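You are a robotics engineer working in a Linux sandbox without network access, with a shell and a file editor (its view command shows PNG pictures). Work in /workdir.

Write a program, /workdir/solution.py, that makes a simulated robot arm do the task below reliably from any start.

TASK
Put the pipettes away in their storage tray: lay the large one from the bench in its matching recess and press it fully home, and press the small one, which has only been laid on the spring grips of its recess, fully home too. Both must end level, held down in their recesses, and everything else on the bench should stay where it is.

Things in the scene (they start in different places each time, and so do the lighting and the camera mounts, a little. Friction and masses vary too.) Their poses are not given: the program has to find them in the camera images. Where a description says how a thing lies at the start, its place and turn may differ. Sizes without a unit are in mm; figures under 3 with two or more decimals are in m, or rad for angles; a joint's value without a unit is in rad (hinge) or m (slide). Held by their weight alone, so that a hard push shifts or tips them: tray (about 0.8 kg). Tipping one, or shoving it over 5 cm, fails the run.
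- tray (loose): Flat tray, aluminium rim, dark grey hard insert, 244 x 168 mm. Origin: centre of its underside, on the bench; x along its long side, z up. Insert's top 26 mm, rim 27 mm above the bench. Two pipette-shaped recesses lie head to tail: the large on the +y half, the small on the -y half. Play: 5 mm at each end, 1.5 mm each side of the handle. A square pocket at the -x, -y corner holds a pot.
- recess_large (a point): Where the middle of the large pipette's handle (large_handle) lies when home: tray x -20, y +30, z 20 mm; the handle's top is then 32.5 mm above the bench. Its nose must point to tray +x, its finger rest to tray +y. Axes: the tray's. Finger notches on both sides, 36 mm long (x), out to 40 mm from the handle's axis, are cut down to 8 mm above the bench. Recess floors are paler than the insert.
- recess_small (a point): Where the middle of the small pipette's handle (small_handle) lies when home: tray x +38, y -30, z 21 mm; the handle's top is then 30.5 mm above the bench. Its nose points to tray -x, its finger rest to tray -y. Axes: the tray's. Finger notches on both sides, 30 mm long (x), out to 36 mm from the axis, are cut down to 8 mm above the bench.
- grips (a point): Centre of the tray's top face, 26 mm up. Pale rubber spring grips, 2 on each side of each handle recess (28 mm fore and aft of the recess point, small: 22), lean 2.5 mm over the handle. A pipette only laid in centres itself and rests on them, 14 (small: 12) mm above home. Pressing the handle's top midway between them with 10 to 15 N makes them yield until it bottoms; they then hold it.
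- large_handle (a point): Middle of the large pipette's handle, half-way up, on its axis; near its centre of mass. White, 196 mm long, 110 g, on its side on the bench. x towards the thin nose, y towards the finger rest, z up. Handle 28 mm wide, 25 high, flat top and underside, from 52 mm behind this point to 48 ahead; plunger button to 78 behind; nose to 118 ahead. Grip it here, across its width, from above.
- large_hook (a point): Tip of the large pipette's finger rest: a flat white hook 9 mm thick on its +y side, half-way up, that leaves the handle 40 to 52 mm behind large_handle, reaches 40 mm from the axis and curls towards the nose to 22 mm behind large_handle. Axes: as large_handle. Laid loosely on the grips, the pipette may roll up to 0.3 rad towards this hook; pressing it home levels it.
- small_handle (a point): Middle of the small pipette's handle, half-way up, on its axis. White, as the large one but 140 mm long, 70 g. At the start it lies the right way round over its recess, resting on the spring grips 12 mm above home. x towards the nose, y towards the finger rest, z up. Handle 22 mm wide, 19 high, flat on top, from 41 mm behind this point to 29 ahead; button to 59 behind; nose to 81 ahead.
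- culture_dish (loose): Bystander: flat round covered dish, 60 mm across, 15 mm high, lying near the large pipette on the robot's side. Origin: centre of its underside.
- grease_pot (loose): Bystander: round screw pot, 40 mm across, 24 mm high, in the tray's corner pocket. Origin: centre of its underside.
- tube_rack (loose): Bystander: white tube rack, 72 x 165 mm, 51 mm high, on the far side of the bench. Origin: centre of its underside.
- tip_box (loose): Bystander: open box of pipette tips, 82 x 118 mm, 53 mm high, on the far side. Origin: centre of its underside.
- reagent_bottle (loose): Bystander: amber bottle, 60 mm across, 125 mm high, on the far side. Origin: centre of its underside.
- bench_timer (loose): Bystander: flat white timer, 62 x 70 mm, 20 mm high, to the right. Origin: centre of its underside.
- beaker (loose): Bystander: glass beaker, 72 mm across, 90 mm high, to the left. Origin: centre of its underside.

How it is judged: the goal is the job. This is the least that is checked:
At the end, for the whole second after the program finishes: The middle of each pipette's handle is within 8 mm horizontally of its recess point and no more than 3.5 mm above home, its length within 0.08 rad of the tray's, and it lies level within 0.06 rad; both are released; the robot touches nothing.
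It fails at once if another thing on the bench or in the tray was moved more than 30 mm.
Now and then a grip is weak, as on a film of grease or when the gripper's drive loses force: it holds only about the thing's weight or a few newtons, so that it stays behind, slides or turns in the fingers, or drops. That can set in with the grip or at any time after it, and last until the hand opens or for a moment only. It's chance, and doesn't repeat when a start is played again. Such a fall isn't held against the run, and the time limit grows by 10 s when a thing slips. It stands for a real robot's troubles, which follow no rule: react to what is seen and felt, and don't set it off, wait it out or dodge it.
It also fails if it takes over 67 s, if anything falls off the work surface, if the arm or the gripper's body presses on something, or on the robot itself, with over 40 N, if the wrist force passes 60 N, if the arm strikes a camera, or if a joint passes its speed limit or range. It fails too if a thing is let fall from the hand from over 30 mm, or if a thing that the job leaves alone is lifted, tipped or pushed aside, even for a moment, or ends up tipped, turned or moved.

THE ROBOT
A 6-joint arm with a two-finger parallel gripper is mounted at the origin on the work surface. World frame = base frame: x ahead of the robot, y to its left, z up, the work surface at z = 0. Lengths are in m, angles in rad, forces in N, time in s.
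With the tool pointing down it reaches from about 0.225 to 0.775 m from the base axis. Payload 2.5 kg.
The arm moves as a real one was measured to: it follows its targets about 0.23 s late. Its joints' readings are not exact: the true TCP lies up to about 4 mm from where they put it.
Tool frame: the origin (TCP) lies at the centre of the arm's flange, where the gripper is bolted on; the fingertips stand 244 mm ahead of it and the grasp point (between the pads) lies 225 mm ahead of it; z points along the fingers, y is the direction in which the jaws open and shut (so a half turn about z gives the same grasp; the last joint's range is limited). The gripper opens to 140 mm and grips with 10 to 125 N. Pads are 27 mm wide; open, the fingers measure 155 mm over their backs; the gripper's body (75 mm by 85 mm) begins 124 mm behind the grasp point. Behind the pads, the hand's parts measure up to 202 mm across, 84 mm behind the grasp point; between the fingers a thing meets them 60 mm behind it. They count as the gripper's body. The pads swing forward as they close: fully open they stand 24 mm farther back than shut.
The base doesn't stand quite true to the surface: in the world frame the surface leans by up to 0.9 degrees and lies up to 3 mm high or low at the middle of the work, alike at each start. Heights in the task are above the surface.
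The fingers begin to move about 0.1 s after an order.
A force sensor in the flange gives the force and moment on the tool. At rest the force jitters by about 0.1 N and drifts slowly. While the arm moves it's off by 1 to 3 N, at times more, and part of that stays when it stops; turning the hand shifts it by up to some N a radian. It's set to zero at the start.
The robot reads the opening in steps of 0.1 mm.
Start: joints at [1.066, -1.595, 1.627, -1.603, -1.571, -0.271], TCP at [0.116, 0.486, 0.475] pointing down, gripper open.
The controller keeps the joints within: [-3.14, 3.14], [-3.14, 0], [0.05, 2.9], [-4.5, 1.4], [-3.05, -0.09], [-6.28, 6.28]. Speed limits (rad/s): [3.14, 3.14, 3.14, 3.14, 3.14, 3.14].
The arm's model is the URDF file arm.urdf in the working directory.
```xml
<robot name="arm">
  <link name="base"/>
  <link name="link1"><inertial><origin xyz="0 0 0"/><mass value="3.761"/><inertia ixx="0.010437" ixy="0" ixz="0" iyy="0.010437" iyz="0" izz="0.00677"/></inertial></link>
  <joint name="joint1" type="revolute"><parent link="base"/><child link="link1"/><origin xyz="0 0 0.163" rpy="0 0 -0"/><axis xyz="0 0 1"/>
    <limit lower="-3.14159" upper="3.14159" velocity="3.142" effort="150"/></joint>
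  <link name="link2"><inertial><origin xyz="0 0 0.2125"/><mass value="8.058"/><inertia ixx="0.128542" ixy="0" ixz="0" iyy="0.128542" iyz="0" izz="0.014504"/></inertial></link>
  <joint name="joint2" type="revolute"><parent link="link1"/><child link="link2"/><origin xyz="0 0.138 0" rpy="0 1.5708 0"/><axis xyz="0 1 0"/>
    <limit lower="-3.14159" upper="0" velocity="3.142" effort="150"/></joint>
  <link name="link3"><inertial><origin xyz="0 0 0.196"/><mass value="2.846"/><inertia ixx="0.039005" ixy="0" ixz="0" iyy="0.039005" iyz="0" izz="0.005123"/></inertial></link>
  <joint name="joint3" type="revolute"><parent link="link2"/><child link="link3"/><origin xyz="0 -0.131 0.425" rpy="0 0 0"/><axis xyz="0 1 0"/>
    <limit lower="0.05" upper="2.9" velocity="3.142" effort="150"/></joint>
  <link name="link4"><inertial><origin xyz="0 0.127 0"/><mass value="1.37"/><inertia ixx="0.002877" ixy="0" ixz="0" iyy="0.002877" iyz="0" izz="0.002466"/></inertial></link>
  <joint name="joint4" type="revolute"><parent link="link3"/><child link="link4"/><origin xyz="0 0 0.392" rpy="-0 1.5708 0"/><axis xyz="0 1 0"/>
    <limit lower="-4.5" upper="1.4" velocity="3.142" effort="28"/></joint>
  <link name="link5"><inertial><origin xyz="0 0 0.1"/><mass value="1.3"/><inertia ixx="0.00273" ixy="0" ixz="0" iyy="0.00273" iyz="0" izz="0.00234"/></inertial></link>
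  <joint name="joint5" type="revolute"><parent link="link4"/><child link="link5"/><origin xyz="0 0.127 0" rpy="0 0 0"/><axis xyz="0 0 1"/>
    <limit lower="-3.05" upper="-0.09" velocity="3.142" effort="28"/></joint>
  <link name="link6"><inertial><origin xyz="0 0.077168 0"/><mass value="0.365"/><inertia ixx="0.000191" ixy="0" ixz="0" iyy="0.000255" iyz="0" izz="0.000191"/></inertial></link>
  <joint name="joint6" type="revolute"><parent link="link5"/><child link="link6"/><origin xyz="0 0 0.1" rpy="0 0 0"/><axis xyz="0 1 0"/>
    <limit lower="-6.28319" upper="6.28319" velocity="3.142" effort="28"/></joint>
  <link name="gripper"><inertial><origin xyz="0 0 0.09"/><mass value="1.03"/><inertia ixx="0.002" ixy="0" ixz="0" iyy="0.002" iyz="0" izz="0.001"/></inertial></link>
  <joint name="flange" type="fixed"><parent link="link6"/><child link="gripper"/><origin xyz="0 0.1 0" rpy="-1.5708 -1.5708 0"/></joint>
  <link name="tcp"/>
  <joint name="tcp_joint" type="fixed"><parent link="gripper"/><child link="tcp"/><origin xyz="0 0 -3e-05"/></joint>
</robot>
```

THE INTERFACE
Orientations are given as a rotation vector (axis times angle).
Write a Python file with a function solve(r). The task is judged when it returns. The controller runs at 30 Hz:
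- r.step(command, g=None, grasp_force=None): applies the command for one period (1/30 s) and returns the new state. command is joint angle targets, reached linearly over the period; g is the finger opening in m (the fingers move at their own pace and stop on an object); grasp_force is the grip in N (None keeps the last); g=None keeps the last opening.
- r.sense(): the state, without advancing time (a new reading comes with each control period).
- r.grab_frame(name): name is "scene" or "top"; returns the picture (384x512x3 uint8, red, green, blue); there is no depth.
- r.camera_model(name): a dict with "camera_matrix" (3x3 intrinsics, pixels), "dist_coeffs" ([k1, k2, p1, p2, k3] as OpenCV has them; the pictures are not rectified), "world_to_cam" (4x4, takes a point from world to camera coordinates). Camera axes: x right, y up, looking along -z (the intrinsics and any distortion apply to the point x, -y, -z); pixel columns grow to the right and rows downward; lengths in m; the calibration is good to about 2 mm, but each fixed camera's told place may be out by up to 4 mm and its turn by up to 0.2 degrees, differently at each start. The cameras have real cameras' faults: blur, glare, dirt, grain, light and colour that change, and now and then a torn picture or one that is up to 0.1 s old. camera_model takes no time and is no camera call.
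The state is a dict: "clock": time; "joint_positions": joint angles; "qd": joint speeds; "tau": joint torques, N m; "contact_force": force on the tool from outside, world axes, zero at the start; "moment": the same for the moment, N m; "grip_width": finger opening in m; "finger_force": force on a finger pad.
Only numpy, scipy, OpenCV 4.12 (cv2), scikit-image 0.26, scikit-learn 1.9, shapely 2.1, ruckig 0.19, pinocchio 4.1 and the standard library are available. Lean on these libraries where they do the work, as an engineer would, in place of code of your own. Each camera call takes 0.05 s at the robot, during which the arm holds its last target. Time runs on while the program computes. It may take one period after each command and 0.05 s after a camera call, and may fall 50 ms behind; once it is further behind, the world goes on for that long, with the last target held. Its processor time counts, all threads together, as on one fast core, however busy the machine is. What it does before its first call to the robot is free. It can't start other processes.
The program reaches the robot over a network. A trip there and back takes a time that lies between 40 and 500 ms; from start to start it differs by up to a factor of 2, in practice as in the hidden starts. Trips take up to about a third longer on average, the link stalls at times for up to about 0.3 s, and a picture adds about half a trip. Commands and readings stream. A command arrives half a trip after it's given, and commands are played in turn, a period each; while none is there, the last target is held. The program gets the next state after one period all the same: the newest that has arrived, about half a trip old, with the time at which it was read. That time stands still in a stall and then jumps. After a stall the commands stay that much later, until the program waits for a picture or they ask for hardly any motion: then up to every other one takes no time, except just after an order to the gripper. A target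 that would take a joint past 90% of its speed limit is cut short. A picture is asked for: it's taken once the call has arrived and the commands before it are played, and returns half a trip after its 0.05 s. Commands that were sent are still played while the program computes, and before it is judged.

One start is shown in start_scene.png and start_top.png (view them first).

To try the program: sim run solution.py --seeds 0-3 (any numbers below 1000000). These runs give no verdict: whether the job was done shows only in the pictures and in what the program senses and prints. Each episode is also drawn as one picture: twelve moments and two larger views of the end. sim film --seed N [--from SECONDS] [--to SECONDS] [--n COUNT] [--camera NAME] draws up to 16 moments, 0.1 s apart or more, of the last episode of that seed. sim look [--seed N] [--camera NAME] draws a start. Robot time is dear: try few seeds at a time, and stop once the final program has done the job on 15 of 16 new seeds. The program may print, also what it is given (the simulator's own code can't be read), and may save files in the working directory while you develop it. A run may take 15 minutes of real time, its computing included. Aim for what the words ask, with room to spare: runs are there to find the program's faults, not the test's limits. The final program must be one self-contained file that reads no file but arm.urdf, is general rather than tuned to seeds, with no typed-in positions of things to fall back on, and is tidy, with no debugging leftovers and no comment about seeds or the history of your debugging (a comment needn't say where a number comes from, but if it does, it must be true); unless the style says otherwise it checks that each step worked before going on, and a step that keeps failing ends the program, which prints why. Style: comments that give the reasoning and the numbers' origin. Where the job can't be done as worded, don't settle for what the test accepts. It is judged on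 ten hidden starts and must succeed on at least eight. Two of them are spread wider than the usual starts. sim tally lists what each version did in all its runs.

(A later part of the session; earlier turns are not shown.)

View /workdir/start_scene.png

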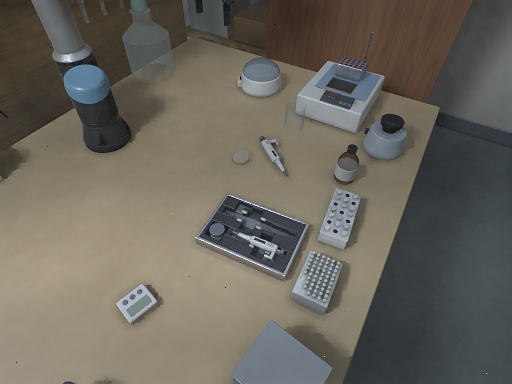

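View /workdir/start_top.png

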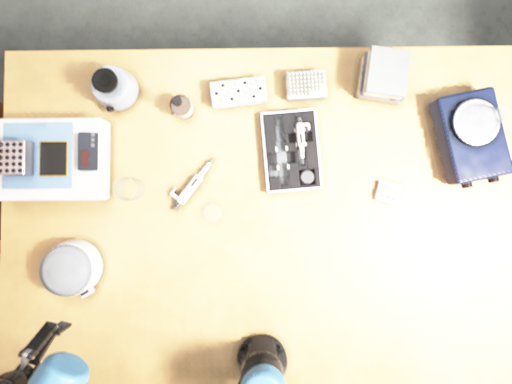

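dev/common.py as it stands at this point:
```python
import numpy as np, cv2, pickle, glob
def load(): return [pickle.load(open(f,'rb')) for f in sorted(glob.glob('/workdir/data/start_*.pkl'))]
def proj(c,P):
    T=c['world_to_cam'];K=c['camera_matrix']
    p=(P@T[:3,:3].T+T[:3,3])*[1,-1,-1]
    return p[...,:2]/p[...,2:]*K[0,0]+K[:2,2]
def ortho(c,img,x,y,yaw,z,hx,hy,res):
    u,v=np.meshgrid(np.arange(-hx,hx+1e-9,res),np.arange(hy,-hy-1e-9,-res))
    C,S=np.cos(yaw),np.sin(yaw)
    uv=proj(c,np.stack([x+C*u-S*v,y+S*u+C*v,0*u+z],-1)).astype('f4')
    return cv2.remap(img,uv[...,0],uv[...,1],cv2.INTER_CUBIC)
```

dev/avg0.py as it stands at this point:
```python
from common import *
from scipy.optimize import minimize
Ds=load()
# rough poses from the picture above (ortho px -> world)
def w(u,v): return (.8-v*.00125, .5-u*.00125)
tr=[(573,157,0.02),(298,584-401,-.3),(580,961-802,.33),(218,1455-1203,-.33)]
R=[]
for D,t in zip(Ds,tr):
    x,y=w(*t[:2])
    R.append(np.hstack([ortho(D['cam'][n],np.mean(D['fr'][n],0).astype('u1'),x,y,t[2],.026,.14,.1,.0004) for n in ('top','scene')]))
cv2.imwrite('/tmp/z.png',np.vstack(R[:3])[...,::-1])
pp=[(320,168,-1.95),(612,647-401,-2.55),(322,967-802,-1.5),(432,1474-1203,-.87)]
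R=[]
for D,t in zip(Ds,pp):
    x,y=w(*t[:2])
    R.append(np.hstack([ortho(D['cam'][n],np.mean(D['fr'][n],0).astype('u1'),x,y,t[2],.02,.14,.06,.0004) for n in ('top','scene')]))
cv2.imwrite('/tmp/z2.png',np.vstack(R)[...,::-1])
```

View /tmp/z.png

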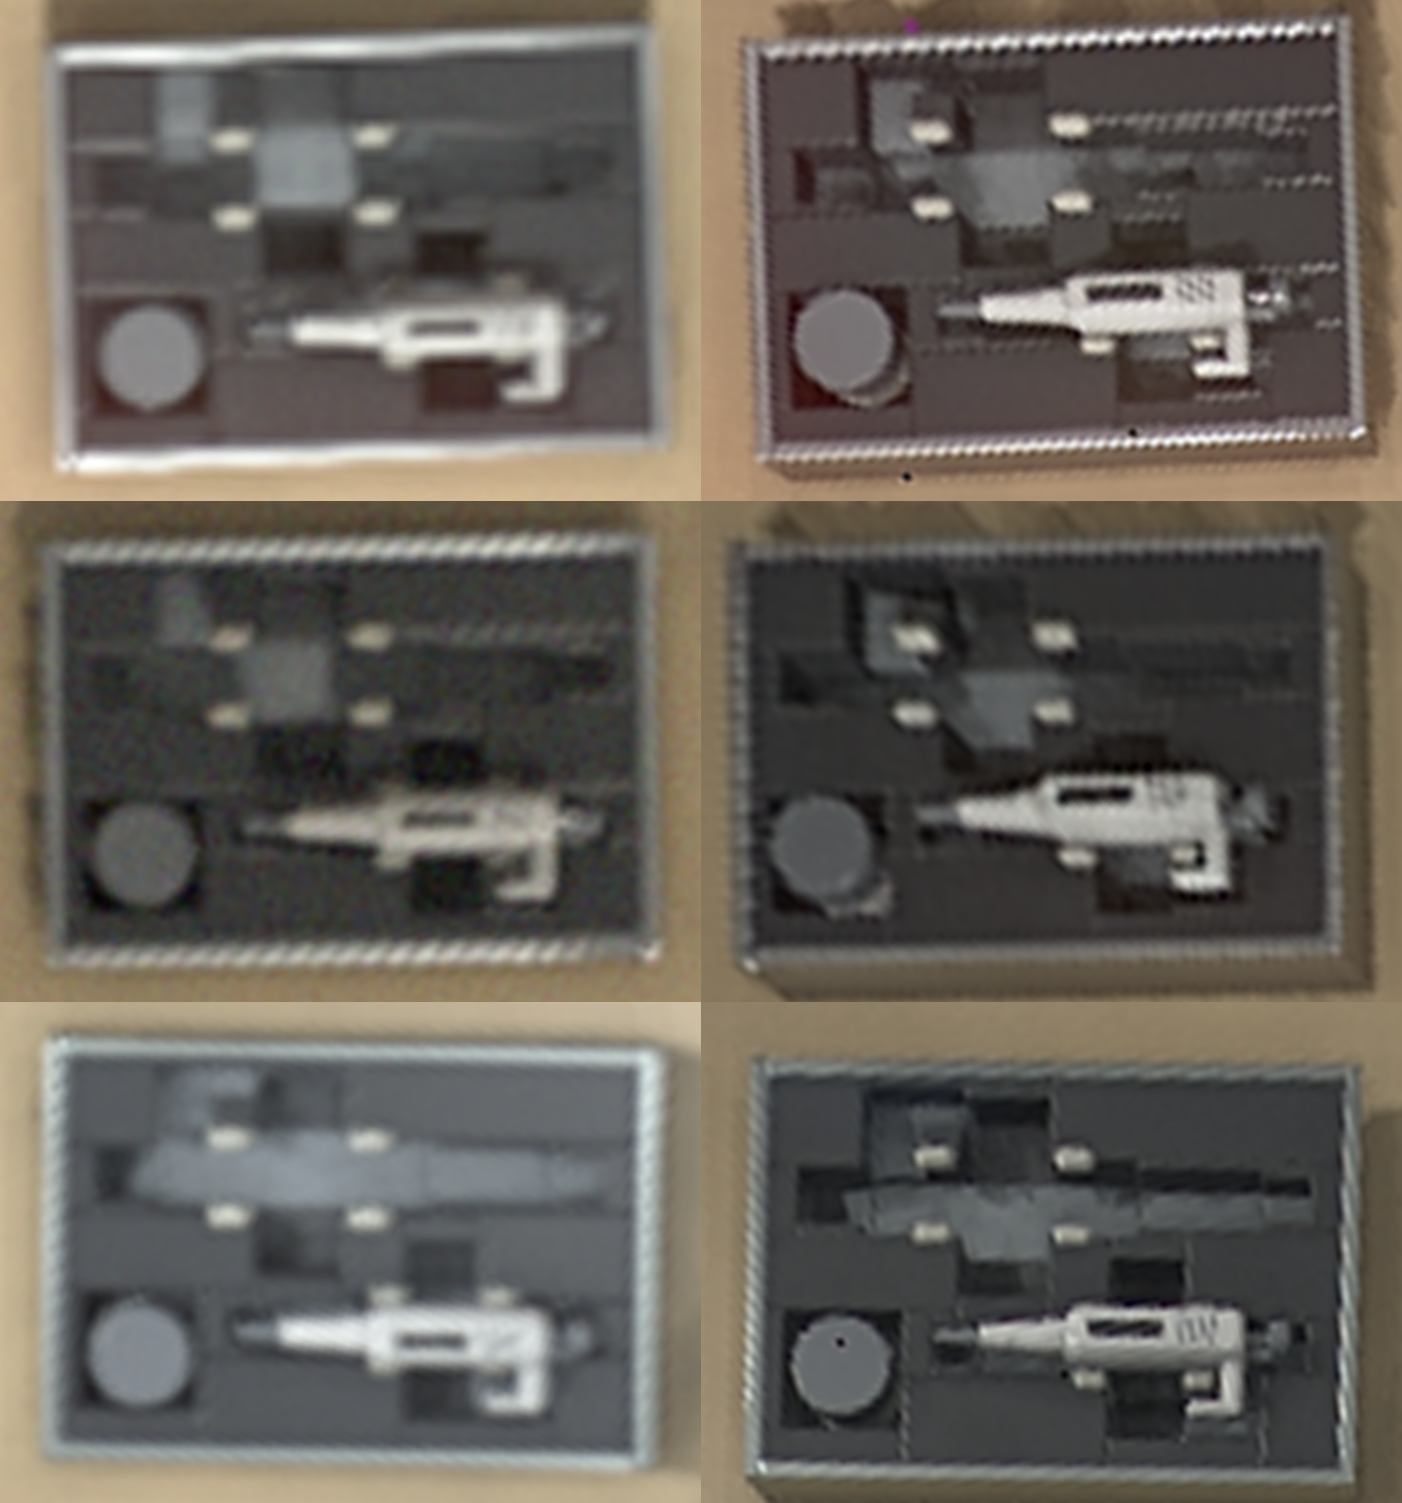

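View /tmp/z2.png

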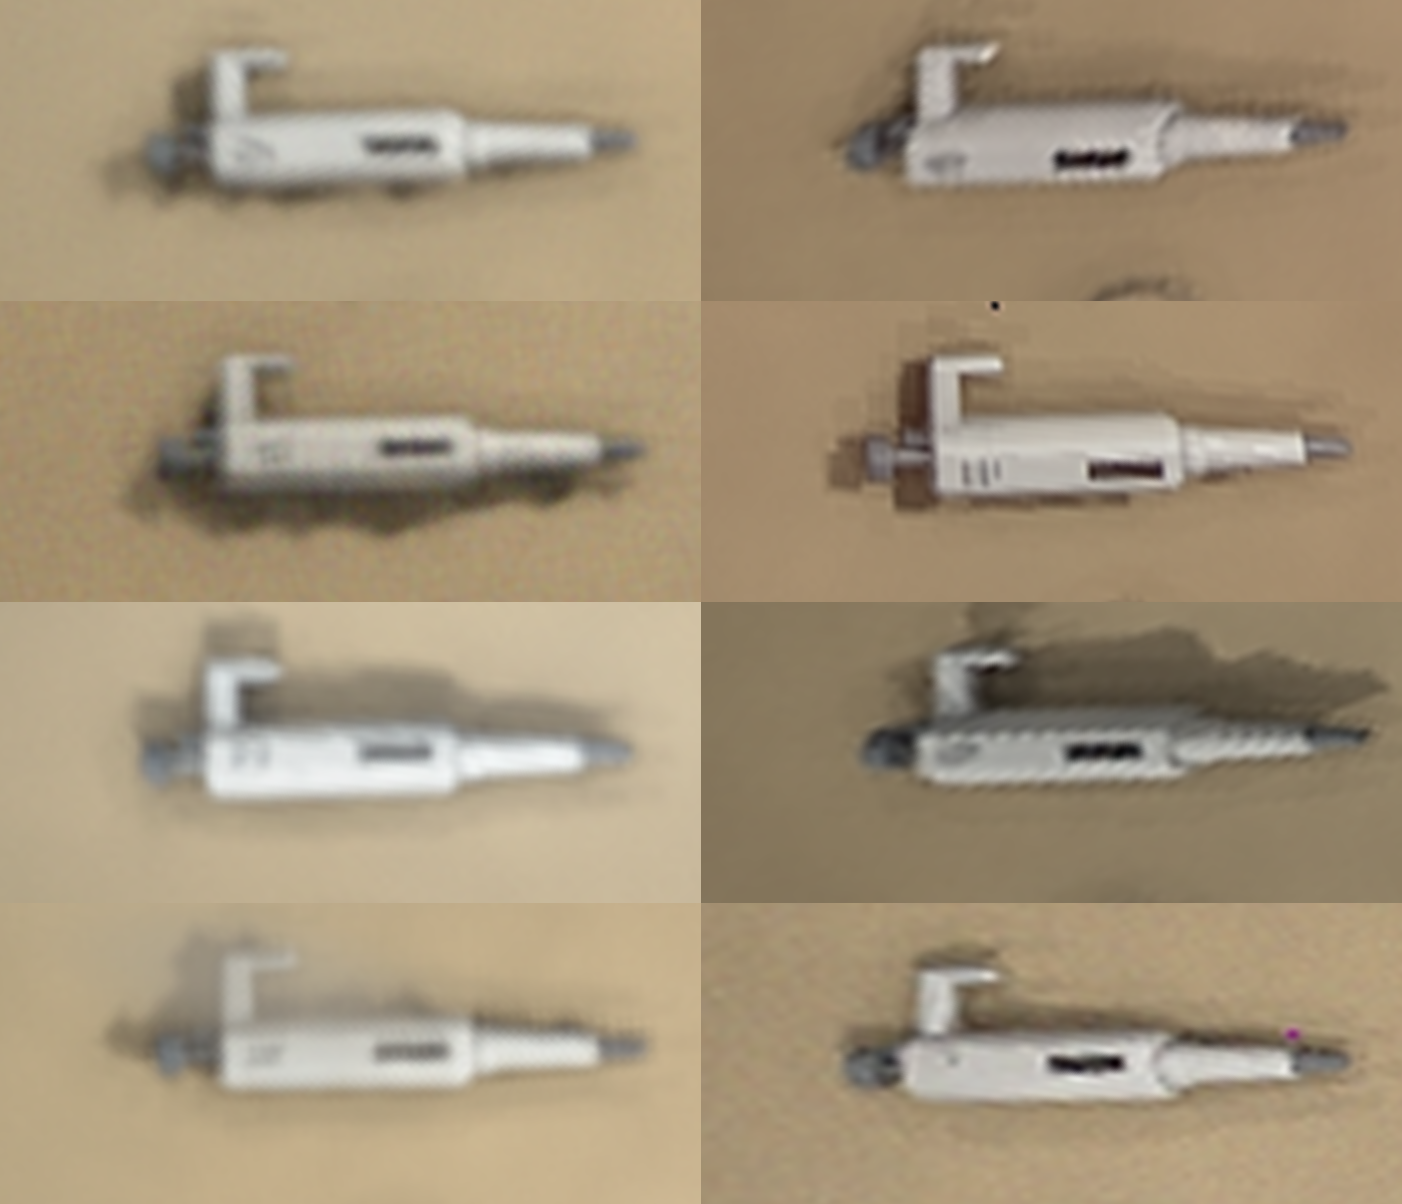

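```bash
cd /workdir/dev; cat > p1_vision.py <<'E'
import cv2
import numpy as np
import pinocchio as pin
from scipy import sparse
from scipy.spatial.transform import Rotation
from shapely.geometry import Point, box
from shapely.ops import unary_union

cv2.setNumThreads(1)        # all threads' time is charged, so more of them only add overhead
MM = 1e-3
CAMERAS = ("top", "scene")


def frame(pose):
    """4x4 matrix of a pose (x, y, z, yaw, pitch, roll)."""
    T = np.eye(4)
    T[:3, :3] = Rotation.from_euler("ZYX", pose[3:]).as_matrix()
    T[:3, 3] = pose[:3]
    return T


def pose_of(T):
    return np.r_[T[:3, 3], Rotation.from_matrix(T[:3, :3]).as_euler("ZYX")]


def apply(T, points):
    return np.asarray(points) @ T[:3, :3].T + T[:3, 3]


def wrap(angle):
    return (angle + np.pi) % (2 * np.pi) - np.pi


# ---------------------------------------------------------------- shapes
# Sizes in mm. The main ones are the task's; the details (display, nose taper, rim width,
# pot pocket) were measured in rectified camera pictures.

class Shape:
    """Flat faces, each of a named paint whose colour is fitted anew in every picture."""

    def __init__(self):
        self.faces = []

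    def face(self, rings, paint, normal=(0, 0, 1), level=None):
        """`level` overrides the height by which faces are put in drawing order."""
        rings = [np.array(ring, float) * MM for ring in rings]
        centre = rings[0].mean(0)
        key = centre if level is None else np.r_[centre[:2], level * MM]
        self.faces.append((rings, paint, np.array(normal, float), centre, key))

    def flat(self, outline, z, paint, level=None):
        for part in getattr(outline, "geoms", [outline]):
            rings = [[(x, y, z) for x, y in ring.coords[:-1]]
                     for ring in [part.exterior, *part.interiors]]
            self.face(rings, paint, level=level)

    def solid(self, a, b, paint):
        """The convex solid between two matching rings of corners."""
        a, b = np.array(a, float), np.array(b, float)
        inside = (a.mean(0) + b.mean(0)) / 2
        for ring in [a, b] + [np.array([a[i - 1], a[i], b[i], b[i - 1]]) for i in range(len(a))]:
            normal = np.cross(ring[1] - ring[0], ring[2] - ring[1])
            normal *= np.sign(normal @ (ring.mean(0) - inside)) / np.linalg.norm(normal)
            self.face([ring], paint, normal)

    def block(self, x0, x1, y0, y1, z0, z1, paint):
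        corners = [(x0, y0), (x1, y0), (x1, y1), (x0, y1)]
        self.solid([(*c, z0) for c in corners], [(*c, z1) for c in corners], paint)

    def cone(self, x0, r0, x1, r1, paint):
        turn = (np.arange(8) + 0.5) * np.pi / 4
        self.solid(*[np.c_[np.full(8, x), r * np.cos(turn), r * np.sin(turn)]
                     for x, r in ((x0, r0), (x1, r1))], paint)

    def finish(self):
        """Pack the faces into arrays. A paint ending in * is shaded by the face's normal."""
        rings, paints, normals, centres, keys = zip(*self.faces)
        self.points = np.vstack([ring for face in rings for ring in face])
        ends = iter(np.cumsum([len(ring) for face in rings for ring in face]))
        self.slices = [[slice((end := next(ends)) - len(ring), end) for ring in face] for face in rings]
        self.normals, self.centres, self.keys = map(np.array, (normals, centres, keys))
        self.paints = np.array(paints)
        columns = []
        for paint in dict.fromkeys(paints):
            columns.append(self.paints == paint)
            if paint.endswith("*"):
                columns.extend(((self.paints == paint)[:, None] * (self.normals - [0, 0, 1])).T)
        self.mix = np.array(columns, np.float32).T
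        return self


def pipette_shape(back, front, width, height, button, nose, tip, display, radii, hook):
    s = Shape()
    w, h, c = width / 2, height / 2, width / 7
    section = [(w, c - h), (w, h - c), (w - c, h), (c - w, h), (-w, h - c), (-w, c - h), (c - w, -h), (w - c, -h)]
    s.solid([(back, *p) for p in section], [(front, *p) for p in section], "handle*")
    s.flat(box(display[0], -width / 8, display[1], width / 8), h, "display", level=h + 8)
    s.cone(front, radii[0], nose, radii[1], "nose*")
    s.cone(nose, radii[2], tip, radii[2] * 0.8, "tip")
    s.cone(button + 10, 3, back, 3, "stem")
    s.cone(button, width * 0.3, button + 10, width * 0.3, "button")
    reach, curl, root, thick = hook
    s.block(back, root, w, reach, -thick / 2, thick / 2, "hook*")
    s.block(root, curl, reach - 6, reach, -thick / 2, thick / 2, "hook*")
    return s.finish()


def tray_shape():
    s = Shape()
    large = unary_union([box(-103, 19, -72, 41), box(-76, 14.5, 31, 45.5), box(31, 18, 80, 42),
                         box(80, 23, 103, 37), box(-76, 45, -38, 73)])
    small = unary_union([box(79, -39, 102, -21), box(6, -42.5, 83, -17.5), box(-30, -40, 6, -20),
                         box(-48, -36, -30, -24), box(53, -65, 83, -42)])
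    notches = unary_union([box(-38, -10, -2, 70), box(23, -66, 53, 6)])
    pocket = box(-110, -71, -63, -24)
    s.flat(box(-118, -80, 118, 80), 26, "wall", level=-30)
    s.flat(notches, 8, "notch", level=-29)
    s.flat(large, 7.5, "floor", level=-28)
    s.flat(box(-38, 14.5, -2, 45.5), 7.5, "lit floor", level=-27)
    s.flat(small, 11.5, "small floor", level=-26)
    # The insert's top is drawn as a frame with holes that also hides whatever lies deeper.
    s.flat(box(-118, -80, 118, 80).difference(unary_union([large, small, notches, pocket])), 26, "insert")
    corners = np.array([(1, 1), (-1, 1), (-1, -1), (1, -1)])
    for i in range(4):
        a, b = corners[i - 1], corners[i]
        outer, inner = [a * (122, 84), b * (122, 84)], [b * (117.5, 79.5), a * (117.5, 79.5)]
        s.face([[(*p, 27) for p in outer + inner]], f"rim {i}")
        s.face([[(*p, 0) for p in outer] + [(*p, 27) for p in outer[::-1]]], f"side {i}", (*(a + b) / 2, 0))
    for x, y, along, across, paint in ((-20, 30, 28, 15.5, "grip"), (38, -30, 22, 12.5, "small grip")):
        for i, j in corners:
            cx, cy = x + i * along, y + j * across
            s.flat(box(cx - 6.5, cy - 3.2, cx + 6.5, cy + 3.2), 25, paint, level=26.1)
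    s.flat(Point(-86.5, -47.5).buffer(20, 4), 31, "pot")
    return s.finish()


LARGE = pipette_shape(-52, 48, 28, 25, -78, 96, 118, (9, 39), (9.5, 6.5, 4), (40, -22, -40, 9))
SMALL = pipette_shape(-41, 29, 22, 19, -59, 65, 81, (-6, 18), (8, 5, 3.2), (31, -19, -31, 7))
TRAY = tray_shape()


# ---------------------------------------------------------------- pictures

class View:
    """One camera's model and its latest picture."""

    def __init__(self, model):
        self.K = np.array(model["camera_matrix"], float)
        self.distortion = np.array(model["dist_coeffs"], float)
        self.T = np.diag([1.0, -1, -1, 1]) @ np.array(model["world_to_cam"])
        self.image = self.clear = None

    def show(self, frames, hidden=()):
        """Take in frames; `hidden` lists convex point clouds (the robot) that block the view."""
        # The median drops a torn frame and some of the grain.
        image = np.median(frames, axis=0).astype(np.float32)
        self.image = cv2.undistort(image, self.K, self.distortion) if self.distortion.any() else image
        self.clear = np.ones(image.shape[:2], np.uint8)
        for cloud in hidden:
            cv2.fillConvexPoly(self.clear, cv2.convexHull(self.project(cloud).round().astype(np.int32)), 0)

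    @property
    def centre(self):
        return np.linalg.inv(self.T)[:3, 3]

    def project(self, points):
        p = apply(self.K @ self.T[:3], points)
        return p[..., :2] / np.maximum(p[..., 2:], 0.05)

    def plan(self, picture, origin, size, cell, z):
        """`picture` as seen from straight above on the plane at height z; columns run along x."""
        cell_to_world = np.array([[cell, 0, origin[0]], [0, cell, origin[1]], [0, 0, z], [0, 0, 1]])
        return cv2.warpPerspective(picture, self.K @ self.T[:3] @ cell_to_world, size,
                                   flags=cv2.INTER_LINEAR | cv2.WARP_INVERSE_MAP, borderMode=cv2.BORDER_REPLICATE)


def paint_faces(bodies, to_pixels, eye, size):
    """Label picture (0 = bench) of (shape, frame) pairs. The cameras look from above,
    so drawing the faces from the lowest up hides the right ones."""
    todo, first = [], 1
    for shape, T in bodies:
        pixels = (to_pixels(apply(T, shape.points)) * 16).round().astype(np.int32)
        facing = np.einsum("ij,ij->i", shape.normals @ T[:3, :3].T, eye - apply(T, shape.centres)) > 0
        heights = apply(T, shape.keys)[:, 2]
        todo += [(heights[i], first + i, [pixels[s] for s in shape.slices[i]]) for i in np.flatnonzero(facing)]
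        first += len(shape.faces)
    labels = np.zeros(size[::-1], np.uint8)
    for _, label, rings in sorted(todo, key=lambda item: item[:2]):
        cv2.fillPoly(labels, rings, int(label), shift=4)
    return labels


class Patch:
    """The part of a view around the last of `bodies`, compared with a drawing of them all."""
    FINE = 3                                # drawing pixels per picture pixel
    MARGIN = 7                              # picture pixels around the body

    def __init__(self, view, bodies):
        self.view, self.others, self.shape = view, bodies[:-1], bodies[-1][0]
        outline = view.project(apply(bodies[-1][1], self.shape.points))
        limit = np.array(view.image.shape[1::-1])
        self.low = np.clip(outline.min(0).astype(int) - self.MARGIN, 0, limit - 8)
        high = np.clip(outline.max(0).astype(int) + self.MARGIN + 1, self.low + 8, limit)
        self.size = tuple(int(n) for n in high - self.low)
        window = np.s_[self.low[1]:high[1], self.low[0]:high[0]]
        self.image = view.image[window]
        near = cv2.fillConvexPoly(np.zeros(self.size[::-1], np.uint8),
                                  cv2.convexHull((outline - self.low).astype(np.int32)), 1)
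        self.mask = (cv2.dilate(near, np.ones((2 * self.MARGIN + 1,) * 2, np.uint8)) & view.clear[window]).astype(np.float32)
        self.used = np.flatnonzero(self.mask)
        self.mix = sparse.block_diag([np.ones((1, 1))] + [s.mix for s, _ in bodies]).toarray().astype(np.float32)
        self.first = len(self.mix) - len(self.shape.faces)
        u, v = np.meshgrid(*[np.linspace(-1, 1, n, dtype=np.float32) for n in self.size])
        self.slopes = np.dstack([u, v])
        self.weight = np.ones(len(self.used), np.float32)

    def labels(self, T):
        return paint_faces(self.others + [(self.shape, T)],
                           lambda p: (self.view.project(p) - self.low + 0.5) * self.FINE - 0.5,
                           self.view.centre, tuple(n * self.FINE for n in self.size))

    def soften(self, picture, extra):
        """The used pixels of a picture after the extra blur, which must not spread the robot in."""
        if extra:
            picture = cv2.GaussianBlur(picture * self.mask[..., None], (0, 0), extra)
        return picture.reshape(self.mask.size, -1)[self.used]

    def compare(self, T, extra):
        """Fit the paints' colours at frame T, with weights that play down shadows and glints."""
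        n, (w, h) = self.FINE, self.size
        labels = self.labels(T).reshape(h, n, w, n).transpose(0, 2, 1, 3).ravel()
        share = sparse.csr_matrix((np.full(labels.size, 1 / n ** 2, np.float32), labels.astype(np.int32),
                                   np.arange(0, labels.size + 1, n * n)), (w * h, len(self.mix)))
        basis = (share @ self.mix).reshape(h, w, -1)
        basis = np.dstack([basis, basis[..., :1] * self.slopes])        # the bench is unevenly lit
        self.basis = self.soften(cv2.GaussianBlur(basis, (0, 0), self.view.blur), extra).astype(float)
        seen = self.soften(self.image, extra)
        for _ in range(2):
            weighted = self.basis * self.weight[:, None]
            self.normal = weighted.T @ self.basis + 0.02 * np.eye(basis.shape[2])
            self.colours = np.linalg.solve(self.normal, weighted.T @ seen)
            self.residual = seen - self.basis @ self.colours
            error = np.sqrt((self.residual ** 2).mean(1))
            self.noise = max(2.5 * np.median(error), 4.0)
            self.weight = 1 / (1 + (error / (2 * self.noise)) ** 2)
        self.table = np.zeros((256, 3), np.float32)
        self.table[:len(self.mix)] = self.mix @ self.colours[:-2]

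    def draw(self, T):
        return cv2.resize(self.table.take(self.labels(T), axis=0), self.size, interpolation=cv2.INTER_AREA)

    def slope(self, ahead, behind, extra):
        """Half the drawing's change between two frames, less what new colours would absorb."""
        change = cv2.GaussianBlur(self.draw(ahead) - self.draw(behind), (0, 0), self.view.blur)
        change = self.soften(change, extra) / 2
        return change - self.basis @ np.linalg.solve(self.normal, self.basis.T @ (change * self.weight[:, None]))


def fit(views, others, shape, pose, spread, blurs=(2.0, 1.0, 0, 0)):
    """Gauss-Newton fit of a body's pose to the views. `spread` is the prior's standard deviation
    about `pose` (0 holds a coordinate); `blurs` go from coarse to fine to widen the basin."""
    prior, pose = np.array(pose, float), np.array(pose, float)
    free = np.flatnonzero(spread)
    step = np.array([1.2 * MM, 1.2 * MM, 1.2 * MM, 0.015, 0.02, 0.06])
    stiffness = (step[free] / np.array(spread)[free]) ** 2
    for extra in blurs:
        patches = [p for p in (Patch(v, others + [(shape, frame(pose))]) for v in views) if len(p.used) > 100]
        slopes = {}
        for _ in range(3):
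            H, g = np.diag(stiffness), stiffness * ((prior - pose) / step)[free]
            for p in patches:
                p.compare(frame(pose), extra)
                if p not in slopes:
                    slopes[p] = np.array([p.slope(frame(pose + d), frame(pose - d), extra).ravel()
                                          for d in np.diag(step)[free]])
                # Neighbouring pixels and the three colours err alike: count 20 values as one.
                weighted = slopes[p] * np.repeat(p.weight, 3) / (20 * p.noise ** 2)
                H, g = H + weighted @ slopes[p].T, g + weighted @ p.residual.ravel()
            move = np.linalg.solve(H, g)
            pose[free] += step[free] * move / max(1, np.abs(move).max() / 3)
            if np.abs(move).max() < 0.1:
                break
    sigma = np.zeros(6)
    sigma[free] = np.sqrt(np.diag(np.linalg.inv(H))) * step[free]
    return pose, sigma, patches


# ---------------------------------------------------------------- search
CELL = 4 * MM
AREA = (0.12, -0.62), (200, 310)            # corner and cells of a map that covers the arm's reach


def search(views, bodies, z, greys, rim, steps, avoid=None):
    """Best (score, x, y, yaw) of a plan drawing of `bodies`, by normalised correlation with the
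    views' blue channel, in which white plastic stands out best from the yellowish bench."""
    half = int((np.linalg.norm(bodies[0][0].points[:, :2], axis=1).max() + rim) / CELL) + 1
    n = 2 * half + 1
    labels = paint_faces(bodies, lambda p: (p[:, :2] / CELL + half + 0.5) * 4 - 0.5, np.array([0, 0, 100.0]), (4 * n, 4 * n))
    table = np.array([greys["bench"]] + [greys.get(p.rstrip("* 0123"), greys["other"])
                                         for shape, _ in bodies for p in shape.paints], np.float32)
    drawing = cv2.GaussianBlur(cv2.resize(table[labels], (n, n), interpolation=cv2.INTER_AREA), (0, 0), 0.8)
    window = cv2.resize((cv2.distanceTransform(np.uint8(labels == 0), cv2.DIST_L2, 3) < 4 * rim / CELL).astype(np.float32),
                        (n, n), interpolation=cv2.INTER_AREA)
    shape = AREA[1][::-1]
    from scipy import fft
    padded = [fft.next_fast_len(k + half, real=True) for k in shape]
    maps = []
    for v in views:
        blue = v.plan(cv2.GaussianBlur(np.log(v.image[..., 2] + 20), (0, 0), 0.7), *AREA, CELL, z)
        blue -= blue.mean()
        maps.append((fft.rfft2(blue, padded), fft.rfft2(blue ** 2, padded)))

    def correlate(spectrum, kernel):
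        return fft.irfft2(spectrum * kernel, padded)[half:half + shape[0], half:half + shape[1]]

    best = (-1, 0, 0, 0)
    for yaw in np.arange(steps) * 2 * np.pi / steps:
        turn = cv2.getRotationMatrix2D((half, half), -np.degrees(yaw), 1)
        w, t = cv2.warpAffine(window, turn, (n, n)), cv2.warpAffine(drawing, turn, (n, n))
        t -= (w * t).sum() / w.sum()
        t *= w / np.sqrt((w * t * t).sum())
        W, T = fft.rfft2(w[::-1, ::-1], padded), fft.rfft2(t[::-1, ::-1], padded)
        score = 0
        for plain, squared in maps:
            variance = correlate(squared, W) - correlate(plain, W) ** 2 / w.sum()
            score = score + correlate(plain, T) / np.sqrt(np.maximum(variance, 0) + 0.03 ** 2 * w.sum()) / len(maps)
        if avoid is not None:
            score[avoid] = -1
        _, top, _, cell = cv2.minMaxLoc(score)
        best = max(best, (top, *(np.array(cell) * CELL + AREA[0]), wrap(yaw)))
    return best
E
cat > t1.py <<'E'
from common import *
from p1_vision import *
import time
np.set_printoptions(precision=4,suppress=True,linewidth=150)
def vis(p,T):
    p.compare(T,0); m=np.zeros((p.mask.size,3)); m[p.used]=p.basis@p.colours; m=m.reshape(p.image.shape)
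    o=np.hstack([p.image,m,(128+2*(p.image-m))*p.mask[...,None]]).clip(0,255).astype('u1')
    c=np.zeros((130,390,3),'u1'); o=o[:130,:390]; c[:o.shape[0],:o.shape[1]]=o; return c
if __name__=='__main__':
  R=[];R2=[]
  print(len(TRAY.faces),len(LARGE.faces),len(SMALL.faces))
  for D in load():
    V=[View(D['cam'][n]) for n in CAMERAS]
    for v,n,b in zip(V,CAMERAS,(1.0,.5)): v.show(D['fr'][n]); v.blur=b
    S=frame([.038,-.03,.033,np.pi,0,0])
    t=time.process_time()
    b=search(V[:1],[(TRAY,np.eye(4)),(SMALL,S)],.026,dict(bench=.6,other=0,rim=.7,handle=1.2,nose=1.2,hook=1.2,grip=.8,pot=.5,floor=.2),.012,60)
    print('tray',np.array(b),time.process_time()-t)
    P=[];row=[]
    for v in V:
        p=np.array([*b[1:3],0,b[3],0,0])
        for bl in ((2,1),(0,0)):
            p,s,pt=fit([v],[(SMALL,frame(p)@S)],TRAY,p,[.02,.02,0,.2,0,0],bl)
        print(p,s*1e3,time.process_time()-t);P.append(p); row.append(vis(pt[0],frame(p)))
    R.append(np.hstack(row))
    m=(P[0]+P[1])/2
    for v,p in zip(V,P): v.T=v.T@frame(p)@np.linalg.inv(frame(m))
    p,s,pt=fit(V,[(TRAY,frame(m))],SMALL,pose_of(frame(m)@S),[.005,.005,.01,.1,.1,.3],(1,0,0))
    print('small',pose_of(np.linalg.inv(frame(m))@frame(p)),s*1e3,time.process_time()-t)
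    row=[vis(q,frame(p))[:70,:200] for q in pt]
    b=search(V,[(LARGE,np.eye(4))],.018,dict(bench=0,other=-.1,handle=1,nose=1,hook=1,display=-.3),.014,72)
    print('large',np.array(b),time.process_time()-t)
    p,s,pt=fit(V,[],LARGE,[*b[1:3],.0125,b[3],0,0],[.02,.02,.01,.2,.1,.3])
    print(p,s*1e3,time.process_time()-t); R2.append(np.hstack(row+[vis(q,frame(p))[:70,:290] for q in pt]))
  cv2.imwrite('/tmp/z.png',cv2.resize(np.vstack(R),None,fx=2,fy=2)[...,::-1])
  cv2.imwrite('/tmp/z2.png',cv2.resize(np.vstack(R2),None,fx=2,fy=2)[...,::-1])
E
OMP_NUM_THREADS=1 python t1.py
```

View /tmp/z.png

View /tmp/z2.png

```text
24 63 63
tray [ 0.6444  0.608  -0.216   0.    ] 0.18924326000000002
[ 0.6068 -0.215   0.      0.0548  0.      0.    ] [0.333  0.1281 0.     2.0027 0.     0.    ] 0.40637306900000003
[ 0.6049 -0.2116  0.      0.0628  0.      0.    ] [0.1588 0.1192 0.     1.5863 0.     0.    ] 0.6951209250000001
small [ 0.0367 -0.0296  0.0308  3.1326 -0.0089 -0.0115] [ 0.2627  0.1913  0.3392  3.7474  7.7149 18.678 ] 0.8357524250000001
large [ 0.792   0.592   0.104  -1.9199] 1.1937285690000001
[ 0.5906  0.1049  0.003  -1.9316 -0.0122  0.1045] [ 0.2796  0.5197  0.5829  4.4333  6.5459 20.6627] 1.3328683950000002
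tray [ 0.6865  0.572   0.128  -0.3142] 0.19033240499999993
[ 0.5708  0.1267  0.     -0.2911  0.      0.    ] [0.3321 0.1632 0.     2.2017 0.     0.    ] 0.3796388879999997
[ 0.5656  0.13    0.     -0.2839  0.      0.    ] [0.176  0.1585 0.     2.272  0.     0.    ] 0.5342481909999997
small [ 0.0389 -0.0276  0.0281  3.1142  0.0465  0.0065] [ 0.3372  0.3932  0.5965  5.4372  9.0365 27.1832] 0.6685486439999999
large [ 0.7215  0.488  -0.268  -2.5307] 1.02329238
[ 0.4862 -0.2623  0.0057 -2.523  -0.023  -0.017 ] [ 0.3225  0.2292  0.4965  3.5969  8.3116 21.5707] 1.1762004879999997
tray [ 0.7255  0.6    -0.228   0.3142] 0.19118909700000009
[ 0.6004 -0.2257  0.      0.3104  0.      0.    ] [0.3829 0.2754 0.     3.499  0.     0.    ] 0.3583861709999998
[ 0.6044 -0.2317  0.      0.3133  0.      0.    ] [0.1544 0.1306 0.     1.4228 0.     0.    ] 0.5928592419999998
small [ 0.0366 -0.0297  0.0317  3.135   0.0147 -0.0431] [ 0.2875  0.2559  0.5556  5.1008 10.7911 28.1704] 0.7397729319999997
large [ 0.7567  0.592   0.1    -1.4835] 1.0654685340000003
[ 0.597   0.0981  0.01   -1.476  -0.0368  0.0759] [ 0.3971  0.8007  0.941   6.1302 13.2534 33.667 ] 1.192249624
tray [ 0.5947  0.488   0.224  -0.3142] 0.17405923300000037
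[ 0.4857  0.2276  0.     -0.3438  0.      0.    ] [0.4561 0.2718 0.     3.2892 0.     0.    ] 0.35278763400000024
[ 0.4783  0.2302  0.     -0.3388  0.      0.    ] [0.2649 0.224  0.     3.0299 0.     0.    ] 0.49412557000000046
small [ 0.0397 -0.0288  0.0293 -3.1333 -0.0123  0.0558] [ 0.463   0.5733  0.6339  9.1299 13.0978 36.0633] 0.6221708550000002
large [ 0.772   0.456  -0.04   -0.8727] 0.9563752299999999
[ 0.4604 -0.0382  0.0109 -0.8574 -0.0011  0.2497] [ 0.3486  0.3774  0.6432  3.3505  9.0819 21.9128] 1.0934917770000006
tray [ 0.6589  0.572   0.228  -0.3142] 0.18418567999999969
[ 0.5724  0.2254  0.     -0.2982  0.      0.    ] [0.2363 0.1401 0.     1.6788 0.     0.    ] 0.33486928700000007
[ 0.5702  0.2307  0.     -0.287   0.      0.    ] [0.2645 0.1808 0.     2.277  0.     0.    ] 0.49261874799999994
small [ 0.038  -0.0287  0.0293 -3.1409 -0.02    0.1947] [ 0.2914  0.3442  0.3921  6.0953  8.8505 19.9874] 0.6194612580000003
large [ 0.7502  0.656  -0.064  -1.6581] 0.9405559309999996
[ 0.6578 -0.064   0.0099 -1.6971 -0.0453  0.0837] [ 0.2627  0.4402  0.6184  4.2478  9.9998 24.7379] 1.0727920869999998
tray [ 0.661   0.596  -0.192  -0.2094] 0.17346717099999953
[ 0.5949 -0.1903  0.     -0.1618  0.      0.    ] [0.3765 0.191  0.     2.5616 0.     0.    ] 0.31877063900000024
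[ 0.5954 -0.1927  0.     -0.1448  0.      0.    ] [0.1817 0.142  0.     1.892  0.     0.    ] 0.5697232369999998
small [ 0.0399 -0.0298  0.0332  3.1284  0.009  -0.0359] [ 0.3225  0.2563  0.4579  4.6632  9.6727 25.4312] 0.7054651679999999
large [ 0.7235  0.44    0.268  -2.0071] 0.9983379669999994
[ 0.4404  0.2701  0.0039 -2.0091 -0.0079  0.2132] [ 0.2899  0.5291  0.5432  4.9673  8.1199 21.9896] 1.1170866449999997
```

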